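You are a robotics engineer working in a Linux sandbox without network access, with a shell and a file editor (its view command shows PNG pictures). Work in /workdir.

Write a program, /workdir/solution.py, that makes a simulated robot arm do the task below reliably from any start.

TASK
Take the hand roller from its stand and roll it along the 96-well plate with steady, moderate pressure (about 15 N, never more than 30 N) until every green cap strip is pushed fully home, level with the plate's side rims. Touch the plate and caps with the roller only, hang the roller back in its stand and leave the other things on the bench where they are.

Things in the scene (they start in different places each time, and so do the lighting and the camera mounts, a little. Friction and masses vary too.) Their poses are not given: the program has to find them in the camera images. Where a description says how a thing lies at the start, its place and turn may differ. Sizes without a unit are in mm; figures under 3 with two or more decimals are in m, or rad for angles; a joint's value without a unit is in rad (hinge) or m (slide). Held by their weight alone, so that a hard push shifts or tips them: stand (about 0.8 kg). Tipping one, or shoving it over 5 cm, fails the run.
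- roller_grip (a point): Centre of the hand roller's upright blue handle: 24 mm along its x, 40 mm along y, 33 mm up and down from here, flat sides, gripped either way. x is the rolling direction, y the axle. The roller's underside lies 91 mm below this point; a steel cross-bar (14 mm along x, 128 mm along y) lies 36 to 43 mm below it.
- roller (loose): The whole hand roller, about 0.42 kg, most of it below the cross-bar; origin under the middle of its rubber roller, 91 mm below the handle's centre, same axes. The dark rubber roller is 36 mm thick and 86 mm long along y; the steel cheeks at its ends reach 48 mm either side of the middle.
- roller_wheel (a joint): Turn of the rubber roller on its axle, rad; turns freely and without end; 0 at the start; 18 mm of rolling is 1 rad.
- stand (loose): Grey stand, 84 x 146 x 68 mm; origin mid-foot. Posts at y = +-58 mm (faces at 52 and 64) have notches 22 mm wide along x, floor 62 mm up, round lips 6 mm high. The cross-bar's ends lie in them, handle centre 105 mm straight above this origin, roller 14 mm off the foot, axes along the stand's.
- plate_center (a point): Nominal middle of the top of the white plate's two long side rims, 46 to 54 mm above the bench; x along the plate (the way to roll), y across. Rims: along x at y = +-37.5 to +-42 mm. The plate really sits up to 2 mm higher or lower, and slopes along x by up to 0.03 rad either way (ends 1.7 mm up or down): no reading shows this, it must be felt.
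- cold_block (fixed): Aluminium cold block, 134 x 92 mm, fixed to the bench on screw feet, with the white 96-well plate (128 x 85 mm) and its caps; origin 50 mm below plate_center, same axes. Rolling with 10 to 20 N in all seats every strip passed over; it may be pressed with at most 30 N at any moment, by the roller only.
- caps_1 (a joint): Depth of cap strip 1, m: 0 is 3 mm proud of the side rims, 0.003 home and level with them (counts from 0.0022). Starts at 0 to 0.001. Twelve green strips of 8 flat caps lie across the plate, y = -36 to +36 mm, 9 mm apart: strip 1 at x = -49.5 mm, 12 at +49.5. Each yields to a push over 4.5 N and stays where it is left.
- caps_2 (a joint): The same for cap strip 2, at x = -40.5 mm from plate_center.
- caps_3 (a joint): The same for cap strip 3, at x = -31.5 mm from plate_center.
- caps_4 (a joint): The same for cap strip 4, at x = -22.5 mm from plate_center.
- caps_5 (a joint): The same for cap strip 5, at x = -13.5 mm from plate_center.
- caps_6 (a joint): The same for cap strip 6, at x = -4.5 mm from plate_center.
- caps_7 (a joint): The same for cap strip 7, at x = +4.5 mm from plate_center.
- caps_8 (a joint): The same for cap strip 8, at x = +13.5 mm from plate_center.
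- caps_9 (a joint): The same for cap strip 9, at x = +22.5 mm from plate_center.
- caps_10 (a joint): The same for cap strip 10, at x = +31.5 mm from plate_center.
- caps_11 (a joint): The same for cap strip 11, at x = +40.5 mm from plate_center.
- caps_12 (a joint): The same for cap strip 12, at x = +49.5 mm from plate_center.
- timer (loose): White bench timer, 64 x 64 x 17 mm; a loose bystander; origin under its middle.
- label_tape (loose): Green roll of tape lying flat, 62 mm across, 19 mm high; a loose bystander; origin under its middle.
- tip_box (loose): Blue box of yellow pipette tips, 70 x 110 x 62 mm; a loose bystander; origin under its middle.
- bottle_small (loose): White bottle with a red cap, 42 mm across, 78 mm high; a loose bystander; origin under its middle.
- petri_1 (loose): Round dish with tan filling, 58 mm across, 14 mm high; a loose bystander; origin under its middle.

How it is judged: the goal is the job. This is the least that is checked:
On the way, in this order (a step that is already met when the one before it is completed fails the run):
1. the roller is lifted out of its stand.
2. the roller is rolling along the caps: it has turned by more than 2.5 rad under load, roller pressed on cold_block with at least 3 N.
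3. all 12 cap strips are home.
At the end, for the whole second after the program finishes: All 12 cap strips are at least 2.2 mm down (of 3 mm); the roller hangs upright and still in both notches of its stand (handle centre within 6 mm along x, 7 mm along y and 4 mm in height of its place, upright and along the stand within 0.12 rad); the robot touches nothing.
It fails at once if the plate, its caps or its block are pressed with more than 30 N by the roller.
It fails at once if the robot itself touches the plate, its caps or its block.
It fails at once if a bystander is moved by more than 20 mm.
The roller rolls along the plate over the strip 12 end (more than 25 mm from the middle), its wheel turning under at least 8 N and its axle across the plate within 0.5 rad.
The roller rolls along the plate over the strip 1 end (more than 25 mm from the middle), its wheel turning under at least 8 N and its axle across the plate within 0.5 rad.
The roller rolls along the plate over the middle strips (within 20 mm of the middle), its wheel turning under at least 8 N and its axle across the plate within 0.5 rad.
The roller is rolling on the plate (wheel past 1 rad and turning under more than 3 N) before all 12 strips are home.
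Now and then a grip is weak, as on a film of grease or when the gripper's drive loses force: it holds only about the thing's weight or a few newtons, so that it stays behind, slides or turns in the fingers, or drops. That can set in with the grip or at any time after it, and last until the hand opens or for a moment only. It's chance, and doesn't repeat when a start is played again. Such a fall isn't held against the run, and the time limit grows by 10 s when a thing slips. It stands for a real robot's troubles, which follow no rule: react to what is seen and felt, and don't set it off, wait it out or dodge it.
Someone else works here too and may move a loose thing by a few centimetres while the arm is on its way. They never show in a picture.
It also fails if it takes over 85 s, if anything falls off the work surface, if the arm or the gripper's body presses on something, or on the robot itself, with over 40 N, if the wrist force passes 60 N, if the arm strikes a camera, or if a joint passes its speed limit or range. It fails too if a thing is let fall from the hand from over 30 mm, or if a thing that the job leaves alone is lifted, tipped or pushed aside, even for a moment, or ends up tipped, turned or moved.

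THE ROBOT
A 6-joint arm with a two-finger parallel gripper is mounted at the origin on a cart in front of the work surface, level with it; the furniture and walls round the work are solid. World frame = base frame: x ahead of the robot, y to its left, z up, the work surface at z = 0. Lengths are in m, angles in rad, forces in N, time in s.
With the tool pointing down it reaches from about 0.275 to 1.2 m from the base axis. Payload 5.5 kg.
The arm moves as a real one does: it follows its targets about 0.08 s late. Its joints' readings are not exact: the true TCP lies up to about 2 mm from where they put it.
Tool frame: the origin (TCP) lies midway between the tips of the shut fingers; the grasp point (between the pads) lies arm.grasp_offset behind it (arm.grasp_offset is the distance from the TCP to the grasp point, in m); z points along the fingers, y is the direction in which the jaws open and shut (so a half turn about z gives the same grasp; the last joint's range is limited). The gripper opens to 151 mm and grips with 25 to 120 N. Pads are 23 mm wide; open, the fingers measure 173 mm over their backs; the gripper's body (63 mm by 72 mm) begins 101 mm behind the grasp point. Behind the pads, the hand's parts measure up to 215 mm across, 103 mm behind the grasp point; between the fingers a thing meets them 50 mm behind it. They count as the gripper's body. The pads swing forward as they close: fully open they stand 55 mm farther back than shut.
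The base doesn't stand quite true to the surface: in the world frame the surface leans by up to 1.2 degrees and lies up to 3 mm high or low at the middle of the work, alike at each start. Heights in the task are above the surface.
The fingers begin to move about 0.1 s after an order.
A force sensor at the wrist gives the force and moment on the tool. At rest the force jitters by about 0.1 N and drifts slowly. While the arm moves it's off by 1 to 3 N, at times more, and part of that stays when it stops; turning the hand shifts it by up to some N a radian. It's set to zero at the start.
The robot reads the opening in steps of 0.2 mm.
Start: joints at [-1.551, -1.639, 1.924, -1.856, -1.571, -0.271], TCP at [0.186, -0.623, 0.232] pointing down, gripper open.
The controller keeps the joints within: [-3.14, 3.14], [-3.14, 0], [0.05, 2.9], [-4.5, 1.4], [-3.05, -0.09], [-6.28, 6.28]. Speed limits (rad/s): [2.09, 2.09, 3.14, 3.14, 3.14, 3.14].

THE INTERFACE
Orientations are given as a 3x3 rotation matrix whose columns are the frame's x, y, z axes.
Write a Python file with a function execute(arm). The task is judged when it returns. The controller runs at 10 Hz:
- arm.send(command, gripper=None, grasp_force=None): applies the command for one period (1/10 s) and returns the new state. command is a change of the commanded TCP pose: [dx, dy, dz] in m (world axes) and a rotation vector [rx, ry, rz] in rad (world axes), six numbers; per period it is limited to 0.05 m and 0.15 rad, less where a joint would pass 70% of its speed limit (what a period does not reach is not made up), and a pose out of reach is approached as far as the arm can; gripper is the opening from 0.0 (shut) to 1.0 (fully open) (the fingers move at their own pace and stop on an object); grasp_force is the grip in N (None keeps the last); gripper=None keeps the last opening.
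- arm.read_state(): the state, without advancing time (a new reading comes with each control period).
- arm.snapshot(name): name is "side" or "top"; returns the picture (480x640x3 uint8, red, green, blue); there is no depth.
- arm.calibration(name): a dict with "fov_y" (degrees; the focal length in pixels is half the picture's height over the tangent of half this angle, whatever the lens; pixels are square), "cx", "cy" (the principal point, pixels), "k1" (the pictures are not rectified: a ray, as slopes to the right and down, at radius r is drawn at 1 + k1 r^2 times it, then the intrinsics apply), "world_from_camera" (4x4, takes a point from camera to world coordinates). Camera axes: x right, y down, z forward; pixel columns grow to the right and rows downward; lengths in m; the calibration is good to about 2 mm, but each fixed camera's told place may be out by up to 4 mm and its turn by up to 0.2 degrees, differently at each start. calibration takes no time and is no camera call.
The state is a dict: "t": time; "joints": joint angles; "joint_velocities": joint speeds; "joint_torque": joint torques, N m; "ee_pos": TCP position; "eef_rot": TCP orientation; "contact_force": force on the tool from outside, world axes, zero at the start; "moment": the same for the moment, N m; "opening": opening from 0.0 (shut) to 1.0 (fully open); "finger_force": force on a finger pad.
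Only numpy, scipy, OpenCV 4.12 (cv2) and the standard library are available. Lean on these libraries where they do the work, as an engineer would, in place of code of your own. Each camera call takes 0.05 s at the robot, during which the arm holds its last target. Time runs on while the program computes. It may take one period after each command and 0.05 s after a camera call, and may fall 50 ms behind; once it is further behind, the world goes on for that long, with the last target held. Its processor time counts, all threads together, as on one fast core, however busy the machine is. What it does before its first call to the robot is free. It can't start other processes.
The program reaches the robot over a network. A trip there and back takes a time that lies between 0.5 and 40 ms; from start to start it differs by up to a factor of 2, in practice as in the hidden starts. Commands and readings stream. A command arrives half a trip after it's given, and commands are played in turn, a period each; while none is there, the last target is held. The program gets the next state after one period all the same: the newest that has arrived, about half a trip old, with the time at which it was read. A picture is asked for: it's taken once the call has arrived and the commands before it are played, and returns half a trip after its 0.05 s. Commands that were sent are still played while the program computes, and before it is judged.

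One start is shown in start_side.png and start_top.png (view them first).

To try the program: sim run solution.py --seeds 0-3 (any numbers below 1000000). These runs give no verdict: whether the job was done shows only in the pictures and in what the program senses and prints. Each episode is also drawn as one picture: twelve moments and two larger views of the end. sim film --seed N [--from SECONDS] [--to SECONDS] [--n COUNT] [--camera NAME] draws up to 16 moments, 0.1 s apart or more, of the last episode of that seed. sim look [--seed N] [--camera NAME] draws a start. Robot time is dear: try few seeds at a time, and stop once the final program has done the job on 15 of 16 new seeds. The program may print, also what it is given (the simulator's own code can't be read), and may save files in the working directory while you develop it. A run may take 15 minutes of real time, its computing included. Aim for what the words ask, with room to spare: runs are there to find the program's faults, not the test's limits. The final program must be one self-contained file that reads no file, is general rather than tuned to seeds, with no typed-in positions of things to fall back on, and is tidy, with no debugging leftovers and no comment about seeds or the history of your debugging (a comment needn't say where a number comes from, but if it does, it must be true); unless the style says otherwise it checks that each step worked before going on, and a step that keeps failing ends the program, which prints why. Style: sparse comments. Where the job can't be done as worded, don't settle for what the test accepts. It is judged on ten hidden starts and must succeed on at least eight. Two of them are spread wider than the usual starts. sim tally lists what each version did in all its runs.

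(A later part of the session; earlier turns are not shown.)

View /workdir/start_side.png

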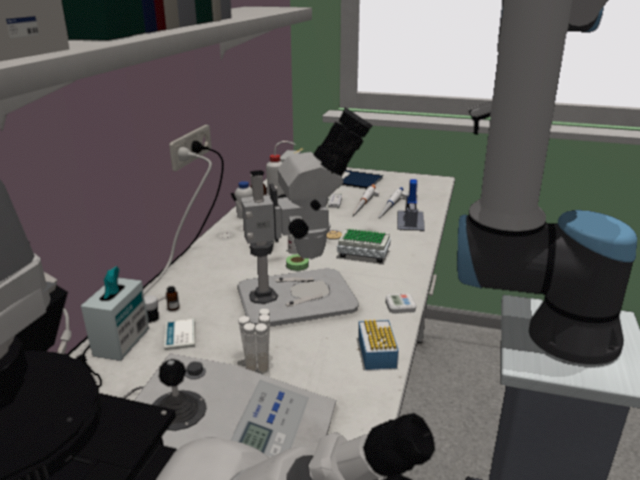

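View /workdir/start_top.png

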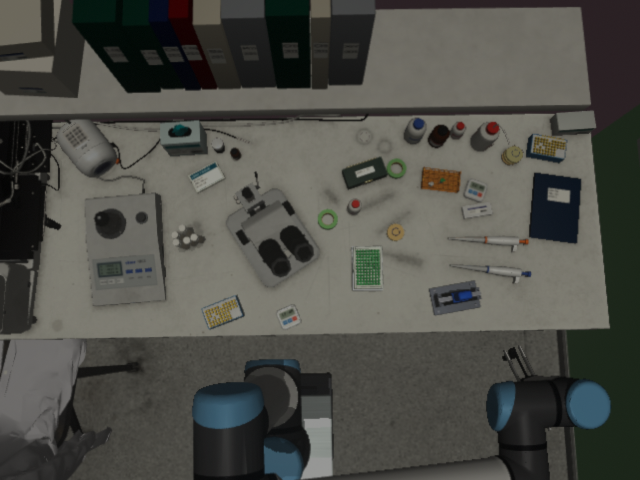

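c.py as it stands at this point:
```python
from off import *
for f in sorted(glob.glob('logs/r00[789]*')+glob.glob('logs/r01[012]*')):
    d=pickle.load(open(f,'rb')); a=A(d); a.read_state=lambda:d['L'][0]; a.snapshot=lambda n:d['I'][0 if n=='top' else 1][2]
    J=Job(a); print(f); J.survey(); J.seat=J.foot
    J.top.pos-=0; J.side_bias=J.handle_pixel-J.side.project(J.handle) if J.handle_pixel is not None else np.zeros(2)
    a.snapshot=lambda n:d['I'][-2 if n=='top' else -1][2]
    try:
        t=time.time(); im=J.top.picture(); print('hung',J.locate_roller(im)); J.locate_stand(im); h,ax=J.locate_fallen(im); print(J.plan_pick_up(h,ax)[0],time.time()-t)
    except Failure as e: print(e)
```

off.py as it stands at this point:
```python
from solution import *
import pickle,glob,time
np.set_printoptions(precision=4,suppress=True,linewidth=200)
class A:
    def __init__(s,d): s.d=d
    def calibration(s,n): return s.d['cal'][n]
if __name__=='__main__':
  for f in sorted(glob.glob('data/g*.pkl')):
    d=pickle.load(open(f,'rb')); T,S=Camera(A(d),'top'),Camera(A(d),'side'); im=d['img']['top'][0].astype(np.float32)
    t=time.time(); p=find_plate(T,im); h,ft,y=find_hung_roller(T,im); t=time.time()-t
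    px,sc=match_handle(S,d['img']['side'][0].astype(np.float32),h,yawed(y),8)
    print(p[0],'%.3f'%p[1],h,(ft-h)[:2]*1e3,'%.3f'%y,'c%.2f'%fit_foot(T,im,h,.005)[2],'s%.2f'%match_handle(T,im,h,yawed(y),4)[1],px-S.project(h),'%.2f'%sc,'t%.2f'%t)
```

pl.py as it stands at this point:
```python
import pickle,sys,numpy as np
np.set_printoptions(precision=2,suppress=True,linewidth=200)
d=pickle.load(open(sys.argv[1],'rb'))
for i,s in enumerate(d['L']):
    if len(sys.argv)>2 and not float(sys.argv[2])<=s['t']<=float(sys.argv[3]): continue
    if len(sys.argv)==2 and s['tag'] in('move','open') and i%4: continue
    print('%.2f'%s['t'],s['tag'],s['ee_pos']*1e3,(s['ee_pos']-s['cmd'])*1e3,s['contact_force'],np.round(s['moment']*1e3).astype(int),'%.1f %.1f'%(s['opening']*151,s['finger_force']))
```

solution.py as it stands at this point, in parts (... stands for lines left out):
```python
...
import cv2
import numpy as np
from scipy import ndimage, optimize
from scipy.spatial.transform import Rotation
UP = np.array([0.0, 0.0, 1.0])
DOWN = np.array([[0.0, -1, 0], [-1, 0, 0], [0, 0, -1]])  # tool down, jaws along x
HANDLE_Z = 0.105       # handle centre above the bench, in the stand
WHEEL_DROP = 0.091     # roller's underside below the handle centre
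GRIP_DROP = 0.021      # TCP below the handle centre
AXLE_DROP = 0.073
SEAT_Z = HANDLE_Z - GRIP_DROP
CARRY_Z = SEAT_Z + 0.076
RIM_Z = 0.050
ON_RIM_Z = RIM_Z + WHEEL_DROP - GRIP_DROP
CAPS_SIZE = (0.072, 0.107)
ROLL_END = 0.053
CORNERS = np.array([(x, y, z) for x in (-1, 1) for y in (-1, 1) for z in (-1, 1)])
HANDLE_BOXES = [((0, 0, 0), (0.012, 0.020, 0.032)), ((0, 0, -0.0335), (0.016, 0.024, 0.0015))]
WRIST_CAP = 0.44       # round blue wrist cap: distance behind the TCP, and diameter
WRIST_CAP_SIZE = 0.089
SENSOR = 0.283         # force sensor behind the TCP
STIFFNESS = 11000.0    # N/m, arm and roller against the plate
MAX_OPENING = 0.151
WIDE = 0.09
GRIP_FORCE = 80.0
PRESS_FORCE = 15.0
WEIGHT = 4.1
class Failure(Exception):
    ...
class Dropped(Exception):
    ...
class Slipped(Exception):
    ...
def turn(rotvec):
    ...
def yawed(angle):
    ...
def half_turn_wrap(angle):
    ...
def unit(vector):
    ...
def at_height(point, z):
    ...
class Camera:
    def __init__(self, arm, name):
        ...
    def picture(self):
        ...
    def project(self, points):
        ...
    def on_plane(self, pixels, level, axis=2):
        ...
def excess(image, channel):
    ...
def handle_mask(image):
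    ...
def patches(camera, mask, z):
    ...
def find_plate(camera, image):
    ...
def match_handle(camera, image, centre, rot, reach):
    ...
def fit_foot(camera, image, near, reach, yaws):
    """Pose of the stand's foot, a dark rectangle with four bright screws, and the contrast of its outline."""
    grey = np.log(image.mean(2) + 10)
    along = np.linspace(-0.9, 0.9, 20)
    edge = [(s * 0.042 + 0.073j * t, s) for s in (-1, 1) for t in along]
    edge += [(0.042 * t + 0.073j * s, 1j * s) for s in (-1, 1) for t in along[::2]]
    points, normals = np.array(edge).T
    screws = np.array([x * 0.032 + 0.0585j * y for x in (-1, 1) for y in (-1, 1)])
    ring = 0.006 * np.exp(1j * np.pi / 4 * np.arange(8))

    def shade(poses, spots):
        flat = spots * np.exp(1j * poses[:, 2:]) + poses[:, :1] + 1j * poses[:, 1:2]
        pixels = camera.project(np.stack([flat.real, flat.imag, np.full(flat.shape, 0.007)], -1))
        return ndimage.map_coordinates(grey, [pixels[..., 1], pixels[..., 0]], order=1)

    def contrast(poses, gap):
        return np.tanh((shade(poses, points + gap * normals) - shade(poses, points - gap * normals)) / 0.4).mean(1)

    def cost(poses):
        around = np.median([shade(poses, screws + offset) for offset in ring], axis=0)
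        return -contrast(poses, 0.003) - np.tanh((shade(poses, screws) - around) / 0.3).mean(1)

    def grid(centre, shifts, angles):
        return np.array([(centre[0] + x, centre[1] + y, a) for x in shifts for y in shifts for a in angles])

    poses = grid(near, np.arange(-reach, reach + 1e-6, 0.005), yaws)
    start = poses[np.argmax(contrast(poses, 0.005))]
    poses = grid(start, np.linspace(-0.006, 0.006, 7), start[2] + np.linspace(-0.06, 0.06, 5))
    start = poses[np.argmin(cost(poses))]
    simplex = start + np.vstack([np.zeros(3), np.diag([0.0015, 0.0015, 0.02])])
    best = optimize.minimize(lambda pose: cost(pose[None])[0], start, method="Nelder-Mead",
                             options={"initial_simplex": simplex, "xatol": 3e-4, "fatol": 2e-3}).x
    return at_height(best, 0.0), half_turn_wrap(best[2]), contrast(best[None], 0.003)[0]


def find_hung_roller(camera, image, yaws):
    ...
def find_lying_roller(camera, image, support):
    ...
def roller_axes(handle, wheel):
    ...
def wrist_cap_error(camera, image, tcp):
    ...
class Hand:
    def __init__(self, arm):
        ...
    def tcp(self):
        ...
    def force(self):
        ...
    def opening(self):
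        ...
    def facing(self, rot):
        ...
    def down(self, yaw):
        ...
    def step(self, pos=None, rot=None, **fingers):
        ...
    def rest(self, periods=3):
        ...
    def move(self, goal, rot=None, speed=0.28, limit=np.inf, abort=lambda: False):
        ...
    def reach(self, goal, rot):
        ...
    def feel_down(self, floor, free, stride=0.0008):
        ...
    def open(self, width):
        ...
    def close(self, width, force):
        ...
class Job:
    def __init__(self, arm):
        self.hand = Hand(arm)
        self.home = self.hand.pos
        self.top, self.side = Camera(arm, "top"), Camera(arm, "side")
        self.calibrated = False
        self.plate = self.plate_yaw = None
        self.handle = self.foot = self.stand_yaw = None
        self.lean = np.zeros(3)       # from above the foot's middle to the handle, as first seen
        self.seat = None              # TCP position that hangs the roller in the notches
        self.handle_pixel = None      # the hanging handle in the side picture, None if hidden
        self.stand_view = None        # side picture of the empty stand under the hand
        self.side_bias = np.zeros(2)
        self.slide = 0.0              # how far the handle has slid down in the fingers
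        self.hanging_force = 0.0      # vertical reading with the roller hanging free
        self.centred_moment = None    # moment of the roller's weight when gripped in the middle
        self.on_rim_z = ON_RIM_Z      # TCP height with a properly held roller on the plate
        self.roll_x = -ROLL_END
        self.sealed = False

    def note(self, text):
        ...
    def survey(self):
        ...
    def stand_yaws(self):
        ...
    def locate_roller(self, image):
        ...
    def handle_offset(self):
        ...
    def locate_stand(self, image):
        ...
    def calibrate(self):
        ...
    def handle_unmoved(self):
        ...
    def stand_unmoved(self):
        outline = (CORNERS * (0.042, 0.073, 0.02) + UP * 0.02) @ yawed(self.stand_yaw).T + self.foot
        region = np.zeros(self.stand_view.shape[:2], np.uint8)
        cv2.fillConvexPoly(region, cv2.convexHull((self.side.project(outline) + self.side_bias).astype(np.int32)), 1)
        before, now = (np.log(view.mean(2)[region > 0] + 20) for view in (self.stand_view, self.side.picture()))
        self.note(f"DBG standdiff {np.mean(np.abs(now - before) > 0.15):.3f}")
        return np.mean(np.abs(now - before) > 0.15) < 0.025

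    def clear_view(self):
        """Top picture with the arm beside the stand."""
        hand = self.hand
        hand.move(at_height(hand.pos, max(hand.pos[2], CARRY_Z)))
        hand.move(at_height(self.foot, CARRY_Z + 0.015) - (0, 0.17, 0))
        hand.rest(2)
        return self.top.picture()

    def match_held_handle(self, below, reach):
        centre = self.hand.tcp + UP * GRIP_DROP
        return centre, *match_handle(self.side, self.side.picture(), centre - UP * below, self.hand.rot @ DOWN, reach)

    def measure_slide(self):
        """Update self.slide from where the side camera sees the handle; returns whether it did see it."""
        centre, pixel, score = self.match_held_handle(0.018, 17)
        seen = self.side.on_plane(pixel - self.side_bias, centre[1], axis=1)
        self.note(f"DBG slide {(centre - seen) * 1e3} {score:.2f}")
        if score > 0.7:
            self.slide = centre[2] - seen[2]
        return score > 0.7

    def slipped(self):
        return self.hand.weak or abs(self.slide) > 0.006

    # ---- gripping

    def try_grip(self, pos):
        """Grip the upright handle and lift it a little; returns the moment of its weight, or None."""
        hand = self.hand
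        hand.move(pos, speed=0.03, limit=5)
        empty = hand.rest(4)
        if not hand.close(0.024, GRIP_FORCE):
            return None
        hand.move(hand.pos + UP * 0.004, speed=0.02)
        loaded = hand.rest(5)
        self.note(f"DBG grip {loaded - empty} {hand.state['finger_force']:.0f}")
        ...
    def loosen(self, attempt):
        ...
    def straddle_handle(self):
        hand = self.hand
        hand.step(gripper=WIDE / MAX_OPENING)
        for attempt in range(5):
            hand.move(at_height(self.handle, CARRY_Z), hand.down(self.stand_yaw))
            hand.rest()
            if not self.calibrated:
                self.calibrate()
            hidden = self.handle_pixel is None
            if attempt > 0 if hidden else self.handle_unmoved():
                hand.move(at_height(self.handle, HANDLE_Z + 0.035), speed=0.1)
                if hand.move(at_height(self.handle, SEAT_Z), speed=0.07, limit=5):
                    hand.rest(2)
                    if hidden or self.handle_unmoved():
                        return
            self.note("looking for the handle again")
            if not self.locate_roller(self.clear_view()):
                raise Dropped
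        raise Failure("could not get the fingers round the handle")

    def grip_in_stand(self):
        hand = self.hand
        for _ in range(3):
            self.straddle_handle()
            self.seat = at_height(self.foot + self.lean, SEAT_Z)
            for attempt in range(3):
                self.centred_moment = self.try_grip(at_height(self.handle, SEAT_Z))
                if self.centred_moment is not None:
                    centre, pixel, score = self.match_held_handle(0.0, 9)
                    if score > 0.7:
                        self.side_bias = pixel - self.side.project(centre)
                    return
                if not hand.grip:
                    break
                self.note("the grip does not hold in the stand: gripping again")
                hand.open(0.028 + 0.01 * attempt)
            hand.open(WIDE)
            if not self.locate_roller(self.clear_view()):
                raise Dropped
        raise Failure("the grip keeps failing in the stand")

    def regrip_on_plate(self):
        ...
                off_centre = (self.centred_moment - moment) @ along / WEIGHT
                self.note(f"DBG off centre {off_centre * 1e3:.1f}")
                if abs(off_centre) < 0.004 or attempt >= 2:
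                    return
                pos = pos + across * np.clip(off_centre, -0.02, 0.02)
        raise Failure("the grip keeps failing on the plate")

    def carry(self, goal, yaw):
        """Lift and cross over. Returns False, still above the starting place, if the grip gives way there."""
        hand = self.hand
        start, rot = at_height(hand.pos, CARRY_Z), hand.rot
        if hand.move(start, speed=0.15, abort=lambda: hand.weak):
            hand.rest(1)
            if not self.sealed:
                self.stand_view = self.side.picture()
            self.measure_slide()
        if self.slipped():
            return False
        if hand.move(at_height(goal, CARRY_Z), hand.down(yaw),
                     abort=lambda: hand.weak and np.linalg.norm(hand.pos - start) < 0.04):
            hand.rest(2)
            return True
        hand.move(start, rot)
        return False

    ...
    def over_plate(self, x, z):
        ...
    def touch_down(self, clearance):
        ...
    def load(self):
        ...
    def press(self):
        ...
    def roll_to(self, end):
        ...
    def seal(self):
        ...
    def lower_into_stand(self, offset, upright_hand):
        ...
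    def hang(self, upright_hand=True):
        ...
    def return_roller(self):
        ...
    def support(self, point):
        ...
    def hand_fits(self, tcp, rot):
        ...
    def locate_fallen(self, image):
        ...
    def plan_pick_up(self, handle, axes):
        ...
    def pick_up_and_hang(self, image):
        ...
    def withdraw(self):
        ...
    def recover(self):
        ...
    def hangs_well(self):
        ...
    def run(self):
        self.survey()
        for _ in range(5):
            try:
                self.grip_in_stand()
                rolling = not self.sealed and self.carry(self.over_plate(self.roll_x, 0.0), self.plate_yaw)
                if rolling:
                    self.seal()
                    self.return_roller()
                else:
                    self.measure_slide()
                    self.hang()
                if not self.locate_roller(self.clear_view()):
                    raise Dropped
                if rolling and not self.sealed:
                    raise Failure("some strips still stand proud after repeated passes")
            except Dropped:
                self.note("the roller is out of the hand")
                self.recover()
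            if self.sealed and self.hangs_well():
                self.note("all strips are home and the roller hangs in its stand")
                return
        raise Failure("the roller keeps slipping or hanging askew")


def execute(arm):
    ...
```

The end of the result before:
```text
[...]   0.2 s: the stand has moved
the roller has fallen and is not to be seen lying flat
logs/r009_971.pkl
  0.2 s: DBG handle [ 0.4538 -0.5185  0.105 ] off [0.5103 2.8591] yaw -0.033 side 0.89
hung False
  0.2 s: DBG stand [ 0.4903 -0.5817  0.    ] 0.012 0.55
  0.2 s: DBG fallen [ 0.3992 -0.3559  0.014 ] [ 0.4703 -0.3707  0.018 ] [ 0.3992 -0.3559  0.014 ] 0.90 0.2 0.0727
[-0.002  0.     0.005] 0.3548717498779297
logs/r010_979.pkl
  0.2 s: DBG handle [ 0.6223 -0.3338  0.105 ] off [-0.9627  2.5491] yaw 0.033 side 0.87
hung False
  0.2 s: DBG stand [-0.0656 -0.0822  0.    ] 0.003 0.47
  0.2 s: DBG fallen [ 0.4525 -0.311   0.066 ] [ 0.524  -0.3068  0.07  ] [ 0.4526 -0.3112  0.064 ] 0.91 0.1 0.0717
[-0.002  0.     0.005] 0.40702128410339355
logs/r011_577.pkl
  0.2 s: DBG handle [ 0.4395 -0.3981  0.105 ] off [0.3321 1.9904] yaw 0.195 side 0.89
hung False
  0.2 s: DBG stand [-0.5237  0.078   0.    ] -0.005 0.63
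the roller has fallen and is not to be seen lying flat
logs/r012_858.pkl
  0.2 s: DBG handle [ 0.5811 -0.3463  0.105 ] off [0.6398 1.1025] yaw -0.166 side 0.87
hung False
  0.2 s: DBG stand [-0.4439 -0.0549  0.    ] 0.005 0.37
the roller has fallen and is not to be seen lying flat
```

```bash
cd /workdir; cat > edit3.py <<'E'
s=open('solution.py').read()
s=s.replace('''    start = poses[np.argmax(contrast(poses, 0.005))]
    poses = grid(start, np.linspace(-0.006, 0.006, 7), start[2] + np.linspace(-0.06, 0.06, 5))
''','''    rough = contrast(poses, 0.005)
    unmoved = np.linalg.norm(poses[:, :2] - near[:2], axis=1) < 0.006
    starts = poses[np.argmax(rough)], poses[unmoved][np.argmax(rough[unmoved])]
    poses = np.vstack([grid(s, np.linspace(-0.006, 0.006, 7), s[2] + np.linspace(-0.06, 0.06, 5)) for s in starts])
''')
open('solution.py','w').write(s)
E
python3 edit3.py; python3 c.py | grep "DBG stand"
cat > fault.txt <<'E'
_F=dict(n=0,on=0,done=False)
def _hook(s,k):
    f=_sys._getframe(); names=[]
    while f: names.append(f.f_code.co_name); f=f.f_back
    path='<'.join(names[3:])
    where,count,gap,dur=FAULT
    if not _F['done'] and not _F['on'] and path.startswith(where):
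        _F['n']+=1
        if _F['n']==count: _F['on']=1; print('INJECT',s.a.read_state()['t']); return dict(gripper=gap/.151)
    elif _F['on']:
        _F['on']+=1
        if k.get('gripper') is not None: _F['on']=0;_F['done']=True
        elif _F['on']>dur or s.a.read_state()['finger_force']<.01 and _F['on']>12 and gap<.0245 or (dur>1000 and _F['on']>6 and s.a.read_state()['finger_force']<0.02):
            _F['on']=0;_F['done']=True; return dict(gripper=0)
    return k
E
cat solution.py wrap.txt > dev.py; sim run dev.py --seeds 30-33 | grep -v drawn
```

```text
  0.2 s: DBG stand [-0.105  -0.0272  0.    ] -0.006 0.50
  0.2 s: DBG stand [-1.0291 -0.8348  0.    ] 0.016 0.49
  0.2 s: DBG stand [ 0.4941 -0.605   0.    ] 0.012 0.55
  0.2 s: DBG stand [-0.0656 -0.0822  0.    ] 0.003 0.47
  0.2 s: DBG stand [-0.5237  0.078   0.    ] -0.005 0.63
  0.2 s: DBG stand [-0.4439 -0.0549  0.    ] 0.005 0.37
seed 30: ran (40.61 s, 0.31 s of it while the program computed)
  peaks (forces smoothed over 0.04 s; joint_speed as a share of its limit): {'wrist_N': 13.02, 'joint_speed': 0.21}
  printed:
      0.0 s: DBG handle [ 0.4328 -0.471   0.105 ] off [-0.7907  0.4711] yaw 0.048 side 0.91
      2.2 s: DBG cap [-0.0041 -0.0016 -0.    ]
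      2.2 s: DBG unmoved [-0.0462 -0.0707] 0.91
      4.3 s: DBG unmoved [-0.0486 -0.0748] 0.91
      6.5 s: DBG grip [ 0.088  -0.1661 -4.0561 -0.0419 -0.0191 -0.0062] 80
      7.5 s: DBG slide [-0.4277  0.      0.6798] 0.93
      9.1 s: DBG slide [-0.684   0.     -0.4663] 0.93
     11.9 s: DBG touch -0.0005
     19.0 s: pass at 13.2 to 16.4 N, largest bump 2.23 N
     25.3 s: pass at 14.6 to 15.7 N, largest bump 0.13 N
     26.5 s: DBG slide [-0.7846  0.     -0.8739] 0.93
     27.9 s: DBG standdiff 0.045
     29.5 s: DBG stand [ 0.1504 -0.1221 -0.    ] -0.002 0.62
     31.0 s: DBG slide [-0.4967 -0.      1.0937] 0.94
     36.3 s: DBG lowered -0.5 [-0.1781 -0.1694 -0.0031]
     38.9 s: DBG handle [ 0.4374 -0.468   0.105 ] off [0.5336 1.5005] yaw 0.043 side 0.89
     38.9 s: all strips are home and the roller hangs in its stand
    /workdir/logs/r014_383.pkl
seed 31: ran (40.26 s, 0.33 s of it while the program computed)
  peaks (forces smoothed over 0.04 s; joint_speed as a share of its limit): {'wrist_N': 14.49, 'joint_speed': 0.23}
  printed:
      0.0 s: DBG handle [ 0.4732 -0.4234  0.105 ] off [-0.1956  1.0719] yaw -0.117 side 0.87
      2.6 s: DBG cap [0.0035 0.0024 0.    ]
      2.6 s: DBG unmoved [0.0458 0.0867] 0.87
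      4.7 s: DBG unmoved [0.0194 0.4085] 0.86
      6.9 s: DBG grip [ 0.2364  0.0938 -4.4868 -0.0418 -0.0276 -0.001 ] 80
      7.9 s: DBG slide [-0.024   0.     -0.2301] 0.88
      9.2 s: DBG slide [-0.0363 -0.     -0.569 ] 0.91
     11.8 s: DBG touch 0.0010
     18.9 s: pass at 13.6 to 18.4 N, largest bump 2.02 N
     25.2 s: pass at 12.9 to 15.6 N, largest bump 0.14 N
     26.4 s: DBG slide [-0.1537  0.     -0.8377] 0.90
     27.7 s: DBG standdiff 0.064
     29.2 s: DBG stand [-0.0278 -0.0254  0.    ] 0.000 0.51
     30.7 s: DBG slide [ 0.209   0.     -0.1903] 0.88
     36.0 s: DBG lowered 0.6 [ 0.1276 -0.0107  0.0038]
     38.6 s: DBG handle [ 0.4719 -0.4262  0.105 ] off [ 2.2442 -0.2098] yaw -0.117 side 0.87
     38.6 s: all strips are home and the roller hangs in its stand
    /workdir/logs/r015_633.pkl
seed 32: ran (38.35 s, 0.06 s of it while the program computed)
  peaks (forces smoothed over 0.04 s; joint_speed as a share of its limit): {'wrist_N': 12.45, 'joint_speed': 0.23}
  printed:
      0.0 s: DBG handle [ 0.6191 -0.3403  0.105 ] off [-1.2355  1.93  ] yaw -0.026 side 0.86
      3.4 s: DBG cap [-0.0009  0.0075  0.    ]
      3.4 s: DBG unmoved [0.0162 0.292 ] 0.86
      5.4 s: DBG unmoved [-0.1661  0.5521] 0.85
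      7.7 s: DBG grip [-0.148  -0.266  -4.1771 -0.0298 -0.0222 -0.0021] 80
      8.7 s: DBG slide [ 0.0356  0.     46.2478] 0.42
     10.3 s: DBG slide [-0.1227  0.     -1.4786] 0.87
     13.0 s: DBG touch 0.0001
     19.9 s: pass at 12.8 to 16.5 N, largest bump 1.88 N
     26.2 s: pass at 14.5 to 16.0 N, largest bump 0.12 N
     27.4 s: DBG slide [-0.154   0.     -1.8839] 0.87
     29.0 s: DBG standdiff 0.000
     29.0 s: DBG slide [ 0.3598  0.     46.3435] 0.43
     34.1 s: DBG lowered 2.3 [0.2049 0.0777 0.0013]
     36.8 s: DBG handle [ 0.6226 -0.3478  0.105 ] off [ 2.8795 -1.3664] yaw -0.021 side 0.87
     36.8 s: all strips are home and the roller hangs in its stand
    /workdir/logs/r016_999.pkl
seed 33: ran (40.75 s, 0.34 s of it while the program computed)
  peaks (forces smoothed over 0.04 s; joint_speed as a share of its limit): {'wrist_N': 13.36, 'joint_speed': 0.2}
  printed:
      0.0 s: DBG handle [ 0.5227 -0.4313  0.105 ] off [-0.4921  0.7147] yaw 0.001 side 0.90
      2.9 s: DBG cap [-0.0011  0.0008  0.    ]
      2.9 s: DBG unmoved [0.051  0.0274] 0.89
      4.9 s: DBG unmoved [0.0497 0.0955] 0.89
      7.2 s: DBG grip [ 0.3351  0.0022 -4.5043 -0.0484 -0.0194 -0.0016] 80
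      8.1 s: DBG slide [-0.1172  0.     -0.5577] 0.88
      9.7 s: DBG slide [-0.6986 -0.     -1.141 ] 0.87
     12.2 s: DBG touch 0.0013
     19.2 s: pass at 13.2 to 17.3 N, largest bump 1.86 N
     25.5 s: pass at 14.1 to 15.4 N, largest bump 0.21 N
     26.7 s: DBG slide [-0.5934  0.     -1.5926] 0.87
     28.2 s: DBG standdiff 0.047
     29.8 s: DBG stand [0.3713 1.8016 0.    ] 0.015 0.55
     31.3 s: DBG slide [-0.3831  0.     -0.1827] 0.88
     36.6 s: DBG lowered 0.7 [0.2488 0.0732 0.0118]
     39.2 s: DBG handle [ 0.5247 -0.4315  0.105 ] off [0.3736 0.2524] yaw 0.017 side 0.89
     39.2 s: all strips are home and the roller hangs in its stand
    /workdir/logs/r013_713.pkl
4 run
```

```bash
cd /workdir; cat > edit4.py <<'E'
s=open('solution.py').read()
a=s.index('    def match_held_handle'); b=s.index('    def slipped')
s=s[:a]+'''    def measure_slide(self):
        """Update self.slide from where the side camera sees the handle; returns whether it saw all of it."""
        centre, image = self.hand.tcp + UP * GRIP_DROP, self.side.picture()
        pixel, score = match_handle(self.side, image, centre - UP * 0.018, self.hand.rot @ DOWN, 17)
        error = pixel - self.side.project(centre)
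        ends = self.side.project(centre + np.outer((0.033, -0.037), UP)) + error
        self.note(f"DBG ends {score:.2f} {ndimage.map_coordinates(excess(image, 2), ends.T[::-1], order=1)}")
        if score < 0.7 or ndimage.map_coordinates(excess(image, 2), ends.T[::-1], order=1).min() < 15:
            return False
        if not self.side_aligned:
            if self.hand.weak:
                return False
            self.side_bias, self.side_aligned = error, True
        slide = centre[2] - self.side.on_plane(pixel - self.side_bias, centre[1], axis=1)[2]
        self.note(f"DBG slide {slide * 1e3:.1f}")
        self.slide = slide if self.hand.weak or abs(slide) > 0.003 else 0.0
        return True

'''+s[b:]
s=s.replace('''                    centre, pixel, score = self.match_held_handle(0.0, 9)
                    if score > 0.7:
                        self.side_bias = pixel - self.side.project(centre)
''','''                    self.side_aligned = False
                    self.measure_slide()
''')
s=s.replace("        self.side_bias = np.zeros(2)\n","        self.side_bias = np.zeros(2)  # the side camera's error in pixels, learnt from the held handle\n        self.side_aligned = False\n")
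s=s.replace("def carry(self, goal, yaw):","def carry(self, goal, yaw, from_stand=False):").replace('''            hand.rest(1)
            if not self.sealed:
''','''            hand.rest(2)
            if from_stand:
''').replace("self.carry(self.over_plate(self.roll_x, 0.0), self.plate_yaw)","self.carry(self.over_plate(self.roll_x, 0.0), self.plate_yaw, True)")
open('solution.py','w').write(s)
E
python3 edit4.py; cat > c4.py <<'E'
from off import *
T=[]
for f in sorted(glob.glob('logs/r01[3456]*')):
    d=pickle.load(open(f,'rb')); I=[(s,im) for n,s,im in d['I'] if n=='side' and abs(s['ee_pos'][2]-.16)<.003 and s['opening']<.2]
    a=I[0]; b=[i for i in I[2:] if np.linalg.norm(i[0]['ee_pos']-a[0]['ee_pos'])<.005][0]; print(a[0]['ee_pos']-b[0]['ee_pos'])
    x,y=Camera(A(d),'side').project(at_height(a[0]['ee_pos'],.03)).astype(int)
    p,q=(i[1][y-40:y+30,x-35:x+35,::-1].astype(float) for i in(a,b))
    T.append(cv2.resize(np.vstack([p,q,np.clip(abs(np.log(p+20)-np.log(q+20))*800,0,255)]).astype(np.uint8),None,fx=4,fy=4))
cv2.imwrite('t.png',np.hstack(T))
E
python3 c4.py
```

View /workdir/t.png

```text
[ 0.0001 -0.0001  0.0002]
[ 0.0001 -0.0002  0.0002]
[ 0.0001 -0.0001  0.0002]
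[ 0.0001 -0.0001  0.0002]
```

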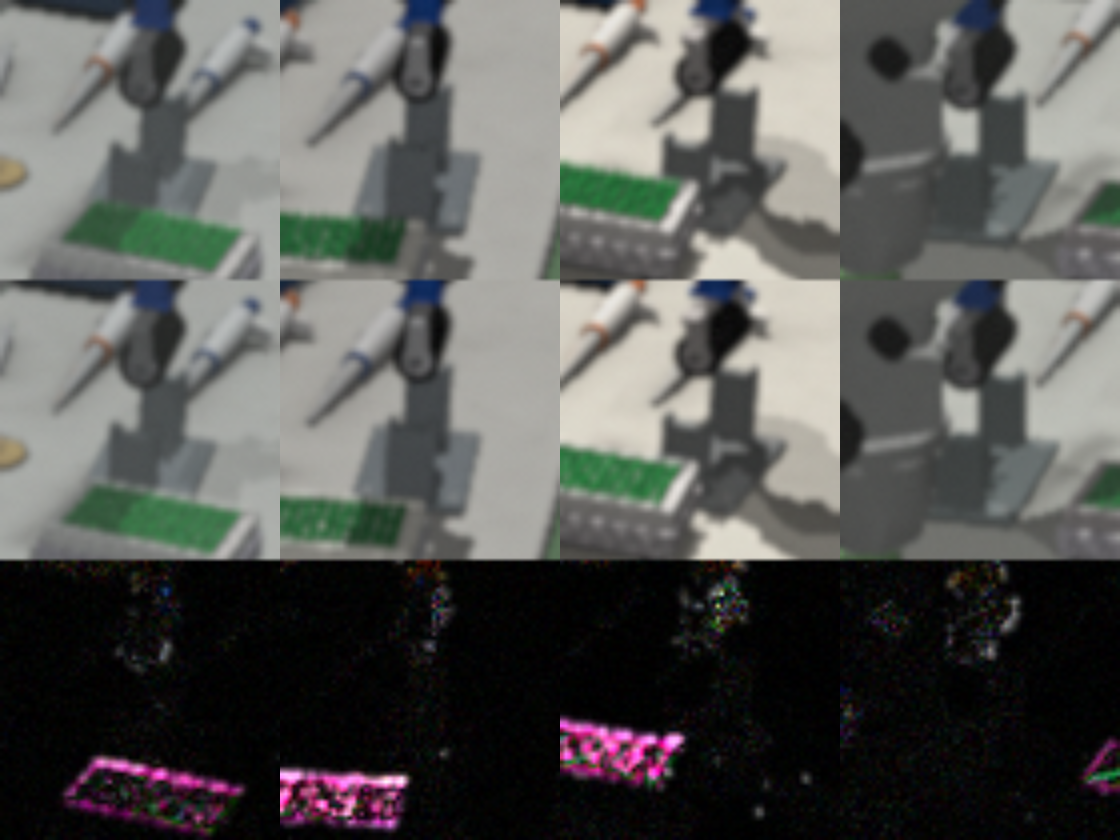

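```bash
cd /workdir; cat > edit5.py <<'E'
s=open('solution.py').read()
a=s.index('        outline = (CORNERS * (0.042'); b=s.index('        before, now =')
s=s[:a]+'''        region = np.zeros(self.stand_view.shape[:2], np.uint8)
        for centre, yaw, half, wanted in ((self.foot + UP * 0.02, self.stand_yaw, (0.042, 0.073, 0.02), 1),
                                          (self.plate, self.plate_yaw, (0.06, 0.042, 0.009), 0)):
            outline = self.side.project((CORNERS * half) @ yawed(yaw).T + centre) + self.side_bias
            cv2.fillConvexPoly(region, cv2.convexHull(np.round(outline).astype(np.int32)), wanted)
'''+s[b:]
open('solution.py','w').write(s)
E
python3 edit5.py
sed -i "s/^        elif _F\['on'\]>dur or.*/        elif _F['on']>dur:/" fault.txt
sed -i "s/i=len(_os.listdir('\/workdir\/logs')); fn=.*/i=len(_os.listdir('\/workdir\/logs')); fn='\/workdir\/logs\/r%03d_%d.pkl'%(i,int(arm.calibration('top')['world_from_camera'][0][3]*1e5)%1000)/" wrap.txt
cat > ft.sh <<'E'
#!/bin/bash
# name seeds fault
cat solution.py wrap.txt fault.txt > dev_$1.py; echo "FAULT=$3" >> dev_$1.py
sim run dev_$1.py --seeds $2 > out_$1.txt 2>&1
E
chmod +x ft.sh
./ft.sh A 34 "('roll_to',30,.0243,999)" & ./ft.sh B 35 "('move<carry<run',4,.0243,999)" & ./ft.sh D 36 "('move<carry<seal',2,.0243,999)" & ./ft.sh F 37 "('feel_down<lower_into',3,.0243,999)" & wait; cat out_[ABDF].txt | grep -v -e drawn -e unmoved
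```

```text
seed 34: ran (41.49 s)
  peaks (forces smoothed over 0.04 s; joint_speed as a share of its limit): {'wrist_N': 13.47, 'joint_speed': 0.22}
  printed:
      0.0 s: DBG handle [ 0.4998 -0.4114  0.105 ] off [-0.6732  2.392 ] yaw 0.265 side 0.91
      2.6 s: DBG cap [-0.0042 -0.0033  0.    ]
      7.0 s: DBG grip [ 0.0975  0.1399 -3.8629 -0.0456 -0.0289  0.0105] 80
      7.0 s: DBG ends 0.92 [39.1447 36.    ]
      7.0 s: DBG slide -0.0
      8.1 s: DBG ends 0.91 [42.0839 36.1999]
      8.1 s: DBG slide -0.5
      9.5 s: DBG ends 0.93 [38.6942 33.5599]
      9.5 s: DBG slide -0.9
     12.4 s: DBG touch -0.0008
    INJECT 16.175
     16.4 s: the grip has given way: gripping again on the plate
     18.4 s: DBG grip [-0.1137  0.0485 -3.7166 -0.0353  0.0077  0.0003] 80
     18.4 s: DBG off centre -3.1
     18.6 s: DBG ends 0.93 [43.1013 34.1292]
     18.6 s: DBG slide -0.6
     20.1 s: DBG touch -0.0036
     29.4 s: pass at 14.5 to 15.7 N, largest bump 0.13 N
     30.8 s: DBG ends 0.93 [38.4292 33.452 ]
     30.8 s: DBG slide -0.5
     32.1 s: DBG standdiff 0.000
     32.1 s: DBG ends 0.91 [45.8504 34.9791]
     32.1 s: DBG slide -0.6
     37.3 s: DBG lowered 1.0 [-0.1763 -0.1899  0.004 ]
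     39.9 s: DBG handle [ 0.5048 -0.4075  0.105 ] off [0.9468 0.5625] yaw 0.265 side 0.92
     39.9 s: all strips are home and the roller hangs in its stand
    /workdir/logs/r019_840.pkl
1 run
seed 35: ran (46.88 s, 0.17 s of it while the program computed)
  peaks (forces smoothed over 0.04 s; joint_speed as a share of its limit): {'wrist_N': 14.64, 'joint_speed': 0.2}
  printed:
      0.0 s: DBG handle [ 0.4139 -0.4921  0.105 ] off [-0.6275  0.683 ] yaw 0.244 side 0.88
      2.1 s: DBG cap [-0.0023  0.0018  0.    ]
      6.4 s: DBG grip [-0.0372  0.0619 -3.9385 -0.0321 -0.0152 -0.0032] 80
      6.4 s: DBG ends 0.92 [42.7674 45.4201]
      6.4 s: DBG slide 0.0
    INJECT 6.8
      7.0 s: DBG ends 0.90 [40.0114 47.0151]
      7.0 s: DBG slide 17.7
      7.6 s: DBG lowered 0.0 [0. 0. 0.]
      9.9 s: DBG handle [ 0.4157 -0.4954  0.105 ] off [-1.1545 -0.8301] yaw 0.246 side 0.91
     15.8 s: DBG grip [ 0.0223 -0.0256 -3.6081 -0.0292 -0.0207 -0.0054] 80
     15.8 s: DBG ends 0.92 [41.9677 45.9196]
     15.8 s: DBG slide 0.0
     16.9 s: DBG ends 0.90 [42.7278 44.9134]
     16.9 s: DBG slide -0.3
     18.4 s: DBG ends 0.92 [40.3196 44.8861]
     18.4 s: DBG slide -0.7
     21.3 s: DBG touch -0.0008
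     28.4 s: pass at 13.7 to 17.8 N, largest bump 1.80 N
     34.7 s: pass at 12.9 to 15.7 N, largest bump 0.11 N
     36.0 s: DBG ends 0.92 [40.3468 45.8604]
     36.0 s: DBG slide -0.5
     37.5 s: DBG standdiff 0.000
     37.5 s: DBG ends 0.90 [41.524  42.5686]
     37.5 s: DBG slide -0.5
     42.7 s: DBG lowered 0.6 [-0.0921 -0.1124 -0.0046]
     45.3 s: DBG handle [ 0.416  -0.4943  0.105 ] off [-0.2789 -0.0256] yaw 0.246 side 0.91
     45.3 s: all strips are home and the roller hangs in its stand
    /workdir/logs/r018_126.pkl
1 run
seed 36: ran (47.93 s, 0.11 s of it while the program computed)
  peaks (forces smoothed over 0.04 s; joint_speed as a share of its limit): {'wrist_N': 13.29, 'joint_speed': 0.25}
  printed:
      0.0 s: DBG handle [ 0.5091 -0.4324  0.105 ] off [-0.0619  2.4764] yaw -0.213 side 0.87
      2.7 s: DBG cap [-0.005  -0.0006 -0.    ]
      7.0 s: DBG grip [-0.1699  0.0619 -3.7856 -0.0414 -0.0185  0.0001] 81
      7.0 s: the grip does not hold in the stand: gripping again
      9.1 s: DBG grip [-0.1919 -0.0487 -3.7502 -0.0363 -0.0206  0.0068] 80
      9.1 s: DBG ends 0.83 [32.6329 38.0806]
      9.1 s: DBG slide 0.0
     10.2 s: DBG ends 0.81 [31.5957 46.0424]
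     10.2 s: DBG slide -0.9
     11.6 s: DBG ends 0.89 [34.2015 32.9429]
     11.6 s: DBG slide -1.2
     14.1 s: DBG touch 0.0024
     21.2 s: pass at 13.3 to 16.9 N, largest bump 1.72 N
     27.5 s: pass at 13.9 to 15.8 N, largest bump 0.13 N
    INJECT 28.2083
     28.4 s: DBG ends 0.89 [32.7374 33.5394]
     28.4 s: DBG slide 15.4
     29.0 s: DBG touch 0.0279
     29.0 s: the grip has given way: gripping again on the plate
     32.2 s: DBG grip [-0.2741 -0.1726 -2.46    0.0214 -0.0046  0.0068] 80
     34.3 s: DBG grip [ 0.3865  0.1607 -3.6737 -0.0329 -0.0011 -0.0053] 80
     34.3 s: DBG off centre -0.8
     34.5 s: DBG ends 0.89 [34.0009 32.8183]
     34.5 s: DBG slide -1.7
     35.9 s: DBG touch 0.0004
     37.2 s: DBG ends 0.88 [32.4657 30.042 ]
     37.2 s: DBG slide -0.9
     38.6 s: DBG standdiff 0.004
     38.6 s: DBG ends 0.81 [31.5746 40.6506]
     38.6 s: DBG slide -0.8
     43.8 s: DBG lowered 1.0 [-0.0719 -0.1646 -0.0109]
     46.4 s: DBG handle [ 0.5156 -0.4329  0.105 ] off [ 1.7713 -0.6949] yaw -0.214 side 0.86
     46.4 s: all strips are home and the roller hangs in its stand
    /workdir/logs/r020_700.pkl
1 run
seed 37: ran (34.83 s, 0.12 s of it while the program computed)
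  peaks (forces smoothed over 0.04 s; joint_speed as a share of its limit): {'wrist_N': 13.43, 'joint_speed': 0.28}
  printed:
      0.0 s: DBG handle [ 0.458  -0.4886  0.105 ] off [-1.7479  1.2507] yaw -0.229 side 0.88
      2.3 s: DBG cap [ 0.0028  0.003  -0.    ]
      6.7 s: DBG grip [-0.1291 -0.113  -4.2868 -0.0457 -0.0264  0.0084] 80
      6.7 s: DBG ends 0.85 [42.8219 54.2097]
      6.7 s: DBG slide 0.0
      7.7 s: DBG ends 0.85 [47.4471 56.4814]
      7.7 s: DBG slide -0.1
      9.4 s: DBG ends 0.93 [72.056  65.3993]
      9.4 s: DBG slide -1.4
     12.7 s: DBG touch -0.0040
     19.8 s: pass at 13.9 to 16.6 N, largest bump 2.01 N
     26.1 s: pass at 14.2 to 15.6 N, largest bump 0.13 N
     27.5 s: DBG ends 0.93 [75.0863 65.7573]
     27.5 s: DBG slide -0.8
     29.1 s: DBG standdiff 0.000
     29.1 s: DBG ends 0.84 [48.1359 56.4503]
     29.1 s: DBG slide -0.2
    INJECT 30.2
     30.8 s: DBG ends 0.85 [50.9577 54.0771]
     30.8 s: DBG slide 53.4
     30.8 s: DBG lowered 1.2 [0.072  0.1068 0.0037]
     33.2 s: DBG handle [ 0.4562 -0.4927  0.105 ] off [ 1.2106 -0.7861] yaw -0.230 side 0.88
     33.2 s: all strips are home and the roller hangs in its stand
    /workdir/logs/r017_934.pkl
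1 run
```

```bash
cd /workdir; python3 pl.py logs/r020_700.pkl 29 31.3;  ./ft.sh A 23 "('move<carry<run',12,.0243,5)" & ./ft.sh B 25 "('move<carry<run',13,.0243,5)" & ./ft.sh D 38 "('move<carry<seal',11,.0243,5)" & ./ft.sh F 39 "('move<carry<run',16,.0243,5)" & wait; cat out_[ABDF].txt | grep -v -e unmoved -e ends
```

```text
29.07 open<loosen [ 411.37 -265.73  147.81] [ 0.   -0.01 -0.04] [-0.61 -0.02 -0.09] [-1 11 10] 24.3 0.0
29.18 open<loosen [ 411.37 -265.73  147.86] [ 0.01 -0.01  0.01] [-0.51  0.02 -0.24] [0 9 7] 27.9 0.0
29.27 move<try_grip [ 411.38 -265.74  147.8 ] [ 0.01 -0.01  0.34] [-0.58 -0.08 -0.14] [3 5 8] 27.9 0.0
29.38 move<try_grip [ 411.39 -265.76  147.34] [ 0.02 -0.03  1.01] [-0.69 -0.06 -0.01] [-5  2  7] 27.9 0.0
29.48 move<try_grip [ 411.4  -265.76  146.19] [ 0.03 -0.03  1.6 ] [-0.59  0.32  0.13] [5 6 2] 27.9 0.0
29.57 move<try_grip [ 411.4  -265.76  144.45] [ 0.03 -0.03  2.07] [-0.62  0.44  0.09] [-4  2  2] 27.9 0.0
29.68 move<try_grip [ 411.39 -265.75  142.22] [ 0.02 -0.02  2.41] [-0.25  0.15  0.38] [ 0 -3 -4] 27.9 0.0
29.77 move<try_grip [ 411.38 -265.74  139.63] [ 0.02 -0.02  2.65] [-0.43  0.44  0.34] [-6  0  1] 27.9 0.0
29.88 move<try_grip [ 411.38 -265.74  136.81] [ 0.01 -0.01  2.77] [-0.52 -0.02 -0.06] [ 0 -7  2] 27.9 0.0
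29.98 move<try_grip [ 411.38 -265.73  133.88] [ 0.01 -0.01  2.78] [-0.4  -0.4  -0.13] [ 2 -5  3] 27.9 0.0
30.07 move<try_grip [ 411.37 -265.73  130.96] [ 0.   -0.    2.67] [-0.87 -0.27 -0.13] [ -1 -10   2] 27.9 0.0
30.18 move<try_grip [ 411.37 -265.72  128.16] [-0.    0.    2.45] [-0.77 -0.22 -0.06] [ 2 -3 -2] 27.9 0.0
30.27 move<try_grip [ 411.36 -265.71  125.61] [-0.01  0.01  2.12] [-0.44  0.34 -0.06] [12 -5  6] 27.9 0.0
30.38 move<try_grip [ 411.35 -265.71  123.43] [-0.02  0.02  1.67] [-0.72 -0.03  0.18] [-2 -9  2] 27.9 0.0
30.48 move<try_grip [ 411.35 -265.7   121.74] [-0.02  0.03  1.11] [-0.47 -0.05 -0.06] [ 8  2 -1] 27.9 0.0
30.57 move<try_grip [ 411.34 -265.69  120.66] [-0.03  0.03  0.43] [-0.43  0.12 -0.24] [-2 -4  5] 27.9 0.0
30.68 rest<try_grip [ 411.35 -265.7   120.25] [-0.02  0.02  0.02] [-0.35 -0.07  0.06] [ 5 -5 -9] 27.9 0.0
30.77 rest<try_grip [ 411.36 -265.71  120.22] [-0.01  0.01 -0.01] [-0.25  0.06 -0.  ] [  3 -11   4] 27.9 0.0
30.88 rest<try_grip [ 411.37 -265.72  120.23] [-0.    0.   -0.01] [-0.3   0.08 -0.02] [ 9 -3 -3] 27.9 0.0
30.98 rest<try_grip [ 411.37 -265.73  120.23] [-0.  0. -0.] [-0.46  0.02  0.  ] [-1 -1  1] 27.9 0.0
31.07 close<try_grip [ 411.37 -265.72  120.23] [ 0.  0. -0.] [-0.23  0.01  0.06] [ -5 -10   4] 27.9 0.0
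31.18 close<try_grip [ 411.71 -266.06  120.72] [ 0.35 -0.34  0.49] [-0.63  0.68  4.18] [278  57   7] 21.8 79.4
31.27 close<try_grip [ 411.66 -266.06  120.68] [ 0.29 -0.33  0.45] [-0.28  0.79  5.57] [268 -20  -3] 21.8 79.5
seed 23: stopped at 15.34 s: the arm or the gripper's body pressed on something with over 40 N (arm wrist2 on stereo_microscope_c22) (15.34 s, 0.25 s of it while the program computed)
  peaks (forces smoothed over 0.04 s; joint_speed as a share of its limit): {'wrist_N': 7.34, 'joint_speed': 0.38}
  printed:
      0.0 s: DBG handle [ 0.4538 -0.5185  0.105 ] off [0.5055 2.8516] yaw -0.033 side 0.89
      2.1 s: DBG cap [-0.0011 -0.     -0.    ]
      6.4 s: DBG grip [-0.0904 -0.1783 -4.5409 -0.0426 -0.0148 -0.0048] 80
      6.4 s: DBG slide 0.0
      7.5 s: DBG slide 0.4
    INJECT 7.925
      8.6 s: the roller is out of the hand
     11.8 s: picking up the fallen roller
     11.8 s: DBG stand [ 0.2572  1.2361 -0.    ] 0.012 0.55
     11.8 s: DBG fallen [ 0.4073 -0.3372  0.014 ] [ 0.3839 -0.4068  0.018 ] [ 0.4072 -0.337   0.016 ] 0.91 1.7 0.0734
     11.8 s: DBG plan [-0.002  0.     0.005] [-0.8829  0.     -0.4695]
seed 23 drawn, picture: /workdir/pics/film_35_23.png
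1 run
seed 25: ran (19.07 s, 0.27 s of it while the program computed)
  peaks (forces smoothed over 0.04 s; joint_speed as a share of its limit): {'wrist_N': 6.23, 'joint_speed': 0.22}
  printed:
      0.0 s: DBG handle [ 0.5811 -0.3463  0.105 ] off [0.6398 1.1025] yaw -0.166 side 0.87
      3.3 s: DBG cap [-0.0042  0.0014  0.    ]
      7.6 s: DBG grip [ 0.1797  0.1532 -3.6186 -0.0424 -0.0064 -0.0007] 80
      7.6 s: DBG slide -0.0
      8.7 s: DBG slide -0.8
    INJECT 9.2417
     10.1 s: DBG slide 41.2
     10.7 s: DBG touch 0.0404
     10.7 s: the grip has given way: gripping again on the plate
     13.9 s: the roller is out of the hand
     17.3 s: picking up the fallen roller
     17.3 s: DBG stand [-0.3116 -0.0831  0.    ] 0.003 0.41
    Stopped: the roller has fallen and is not to be seen lying flat.
    /workdir/logs/r021_858.pkl
seed 25 drawn, picture: /workdir/pics/film_37_25.png
1 run
seed 38: ran (61.86 s, 0.32 s of it while the program computed)
  peaks (forces smoothed over 0.04 s; joint_speed as a share of its limit): {'wrist_N': 24.59, 'joint_speed': 0.36}
  printed:
      0.0 s: DBG handle [ 0.4655 -0.5147  0.105 ] off [-0.5512  1.8962] yaw -0.002 side 0.87
      2.3 s: DBG cap [ 0.0007  0.0028 -0.    ]
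      6.6 s: DBG grip [ 0.3282 -0.1416 -4.1065 -0.0475 -0.0247 -0.0221] 80
      6.6 s: DBG slide 0.0
      7.6 s: DBG slide -0.6
      9.4 s: DBG slide -1.8
     12.1 s: DBG touch 0.0000
     19.2 s: pass at 14.0 to 18.0 N, largest bump 1.84 N
     25.5 s: pass at 13.2 to 15.5 N, largest bump 0.14 N
     26.8 s: DBG slide -1.6
    INJECT 27.4
     28.1 s: the roller is out of the hand
     30.8 s: picking up the fallen roller
     30.8 s: DBG stand [-0.1511 -2.6382 -0.    ] -0.001 0.52
     30.8 s: the stand has moved
     30.8 s: DBG fallen [ 0.5251 -0.4073  0.014 ] [ 0.4563 -0.3774  0.018 ] [ 0.5236 -0.4052  0.027 ] 0.61 1.7 0.0751
     30.8 s: DBG plan [-0.002  0.     0.005] [-0.8192 -0.     -0.5736]
     49.3 s: DBG lowered 16.8 [ 0.024  -0.0012  0.0152]
     49.3 s: feeling for the notches
     53.8 s: DBG found [(np.float64(0.01525604912889804), 0.0), (np.float64(0.01714189735988174), 0.005), (np.float64(0.015498793987559864), -0.005)]
     60.3 s: DBG handle [ 0.4598 -0.5203  0.105 ] off [-1.1537 -1.8939] yaw -0.007 side 0.86
     60.3 s: all strips are home and the roller hangs in its stand
    /workdir/logs/r023_928.pkl
seed 38 drawn, picture: /workdir/pics/film_34_38.png
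1 run
seed 39: ran (42.72 s, 0.06 s of it while the program computed)
  peaks (forces smoothed over 0.04 s; joint_speed as a share of its limit): {'wrist_N': 12.98, 'joint_speed': 0.2}
  printed:
      0.0 s: DBG handle [ 0.4229 -0.4011  0.105 ] off [-0.979  2.167] yaw 0.091 side 0.92
      2.4 s: DBG cap [-0.      0.0004  0.    ]
      6.7 s: DBG grip [-0.0412  0.0397 -3.8124 -0.0463 -0.0208  0.0016] 80
      6.7 s: DBG slide 0.0
      7.8 s: DBG slide 0.2
    INJECT 8.6417
      9.1 s: DBG slide 39.1
      9.7 s: DBG touch 0.0404
      9.7 s: the grip has given way: gripping again on the plate
     13.6 s: DBG grip [-0.1099  0.1064 -4.0896 -0.0264 -0.0041  0.0003] 80
     13.6 s: DBG off centre -4.4
     16.3 s: DBG grip [-0.2212  0.2159 -3.7611 -0.0366 -0.0327 -0.007 ] 80
     16.3 s: DBG off centre -2.7
     16.6 s: DBG slide 1.4
     18.1 s: DBG touch 0.0002
     24.7 s: pass at 13.4 to 16.5 N, largest bump 2.41 N
     31.0 s: pass at 14.1 to 15.9 N, largest bump 0.18 N
     32.3 s: DBG slide 1.8
     33.6 s: DBG standdiff 0.000
     33.6 s: DBG slide 2.0
     38.5 s: DBG lowered 3.0 [-0.0431 -0.0117 -0.0048]
     41.1 s: DBG handle [ 0.4244 -0.4025  0.105 ] off [ 1.4177 -1.1142] yaw 0.091 side 0.92
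     41.1 s: all strips are home and the roller hangs in its stand
    /workdir/logs/r022_551.pkl
seed 39 drawn, picture: /workdir/pics/film_36_39.png
1 run
```

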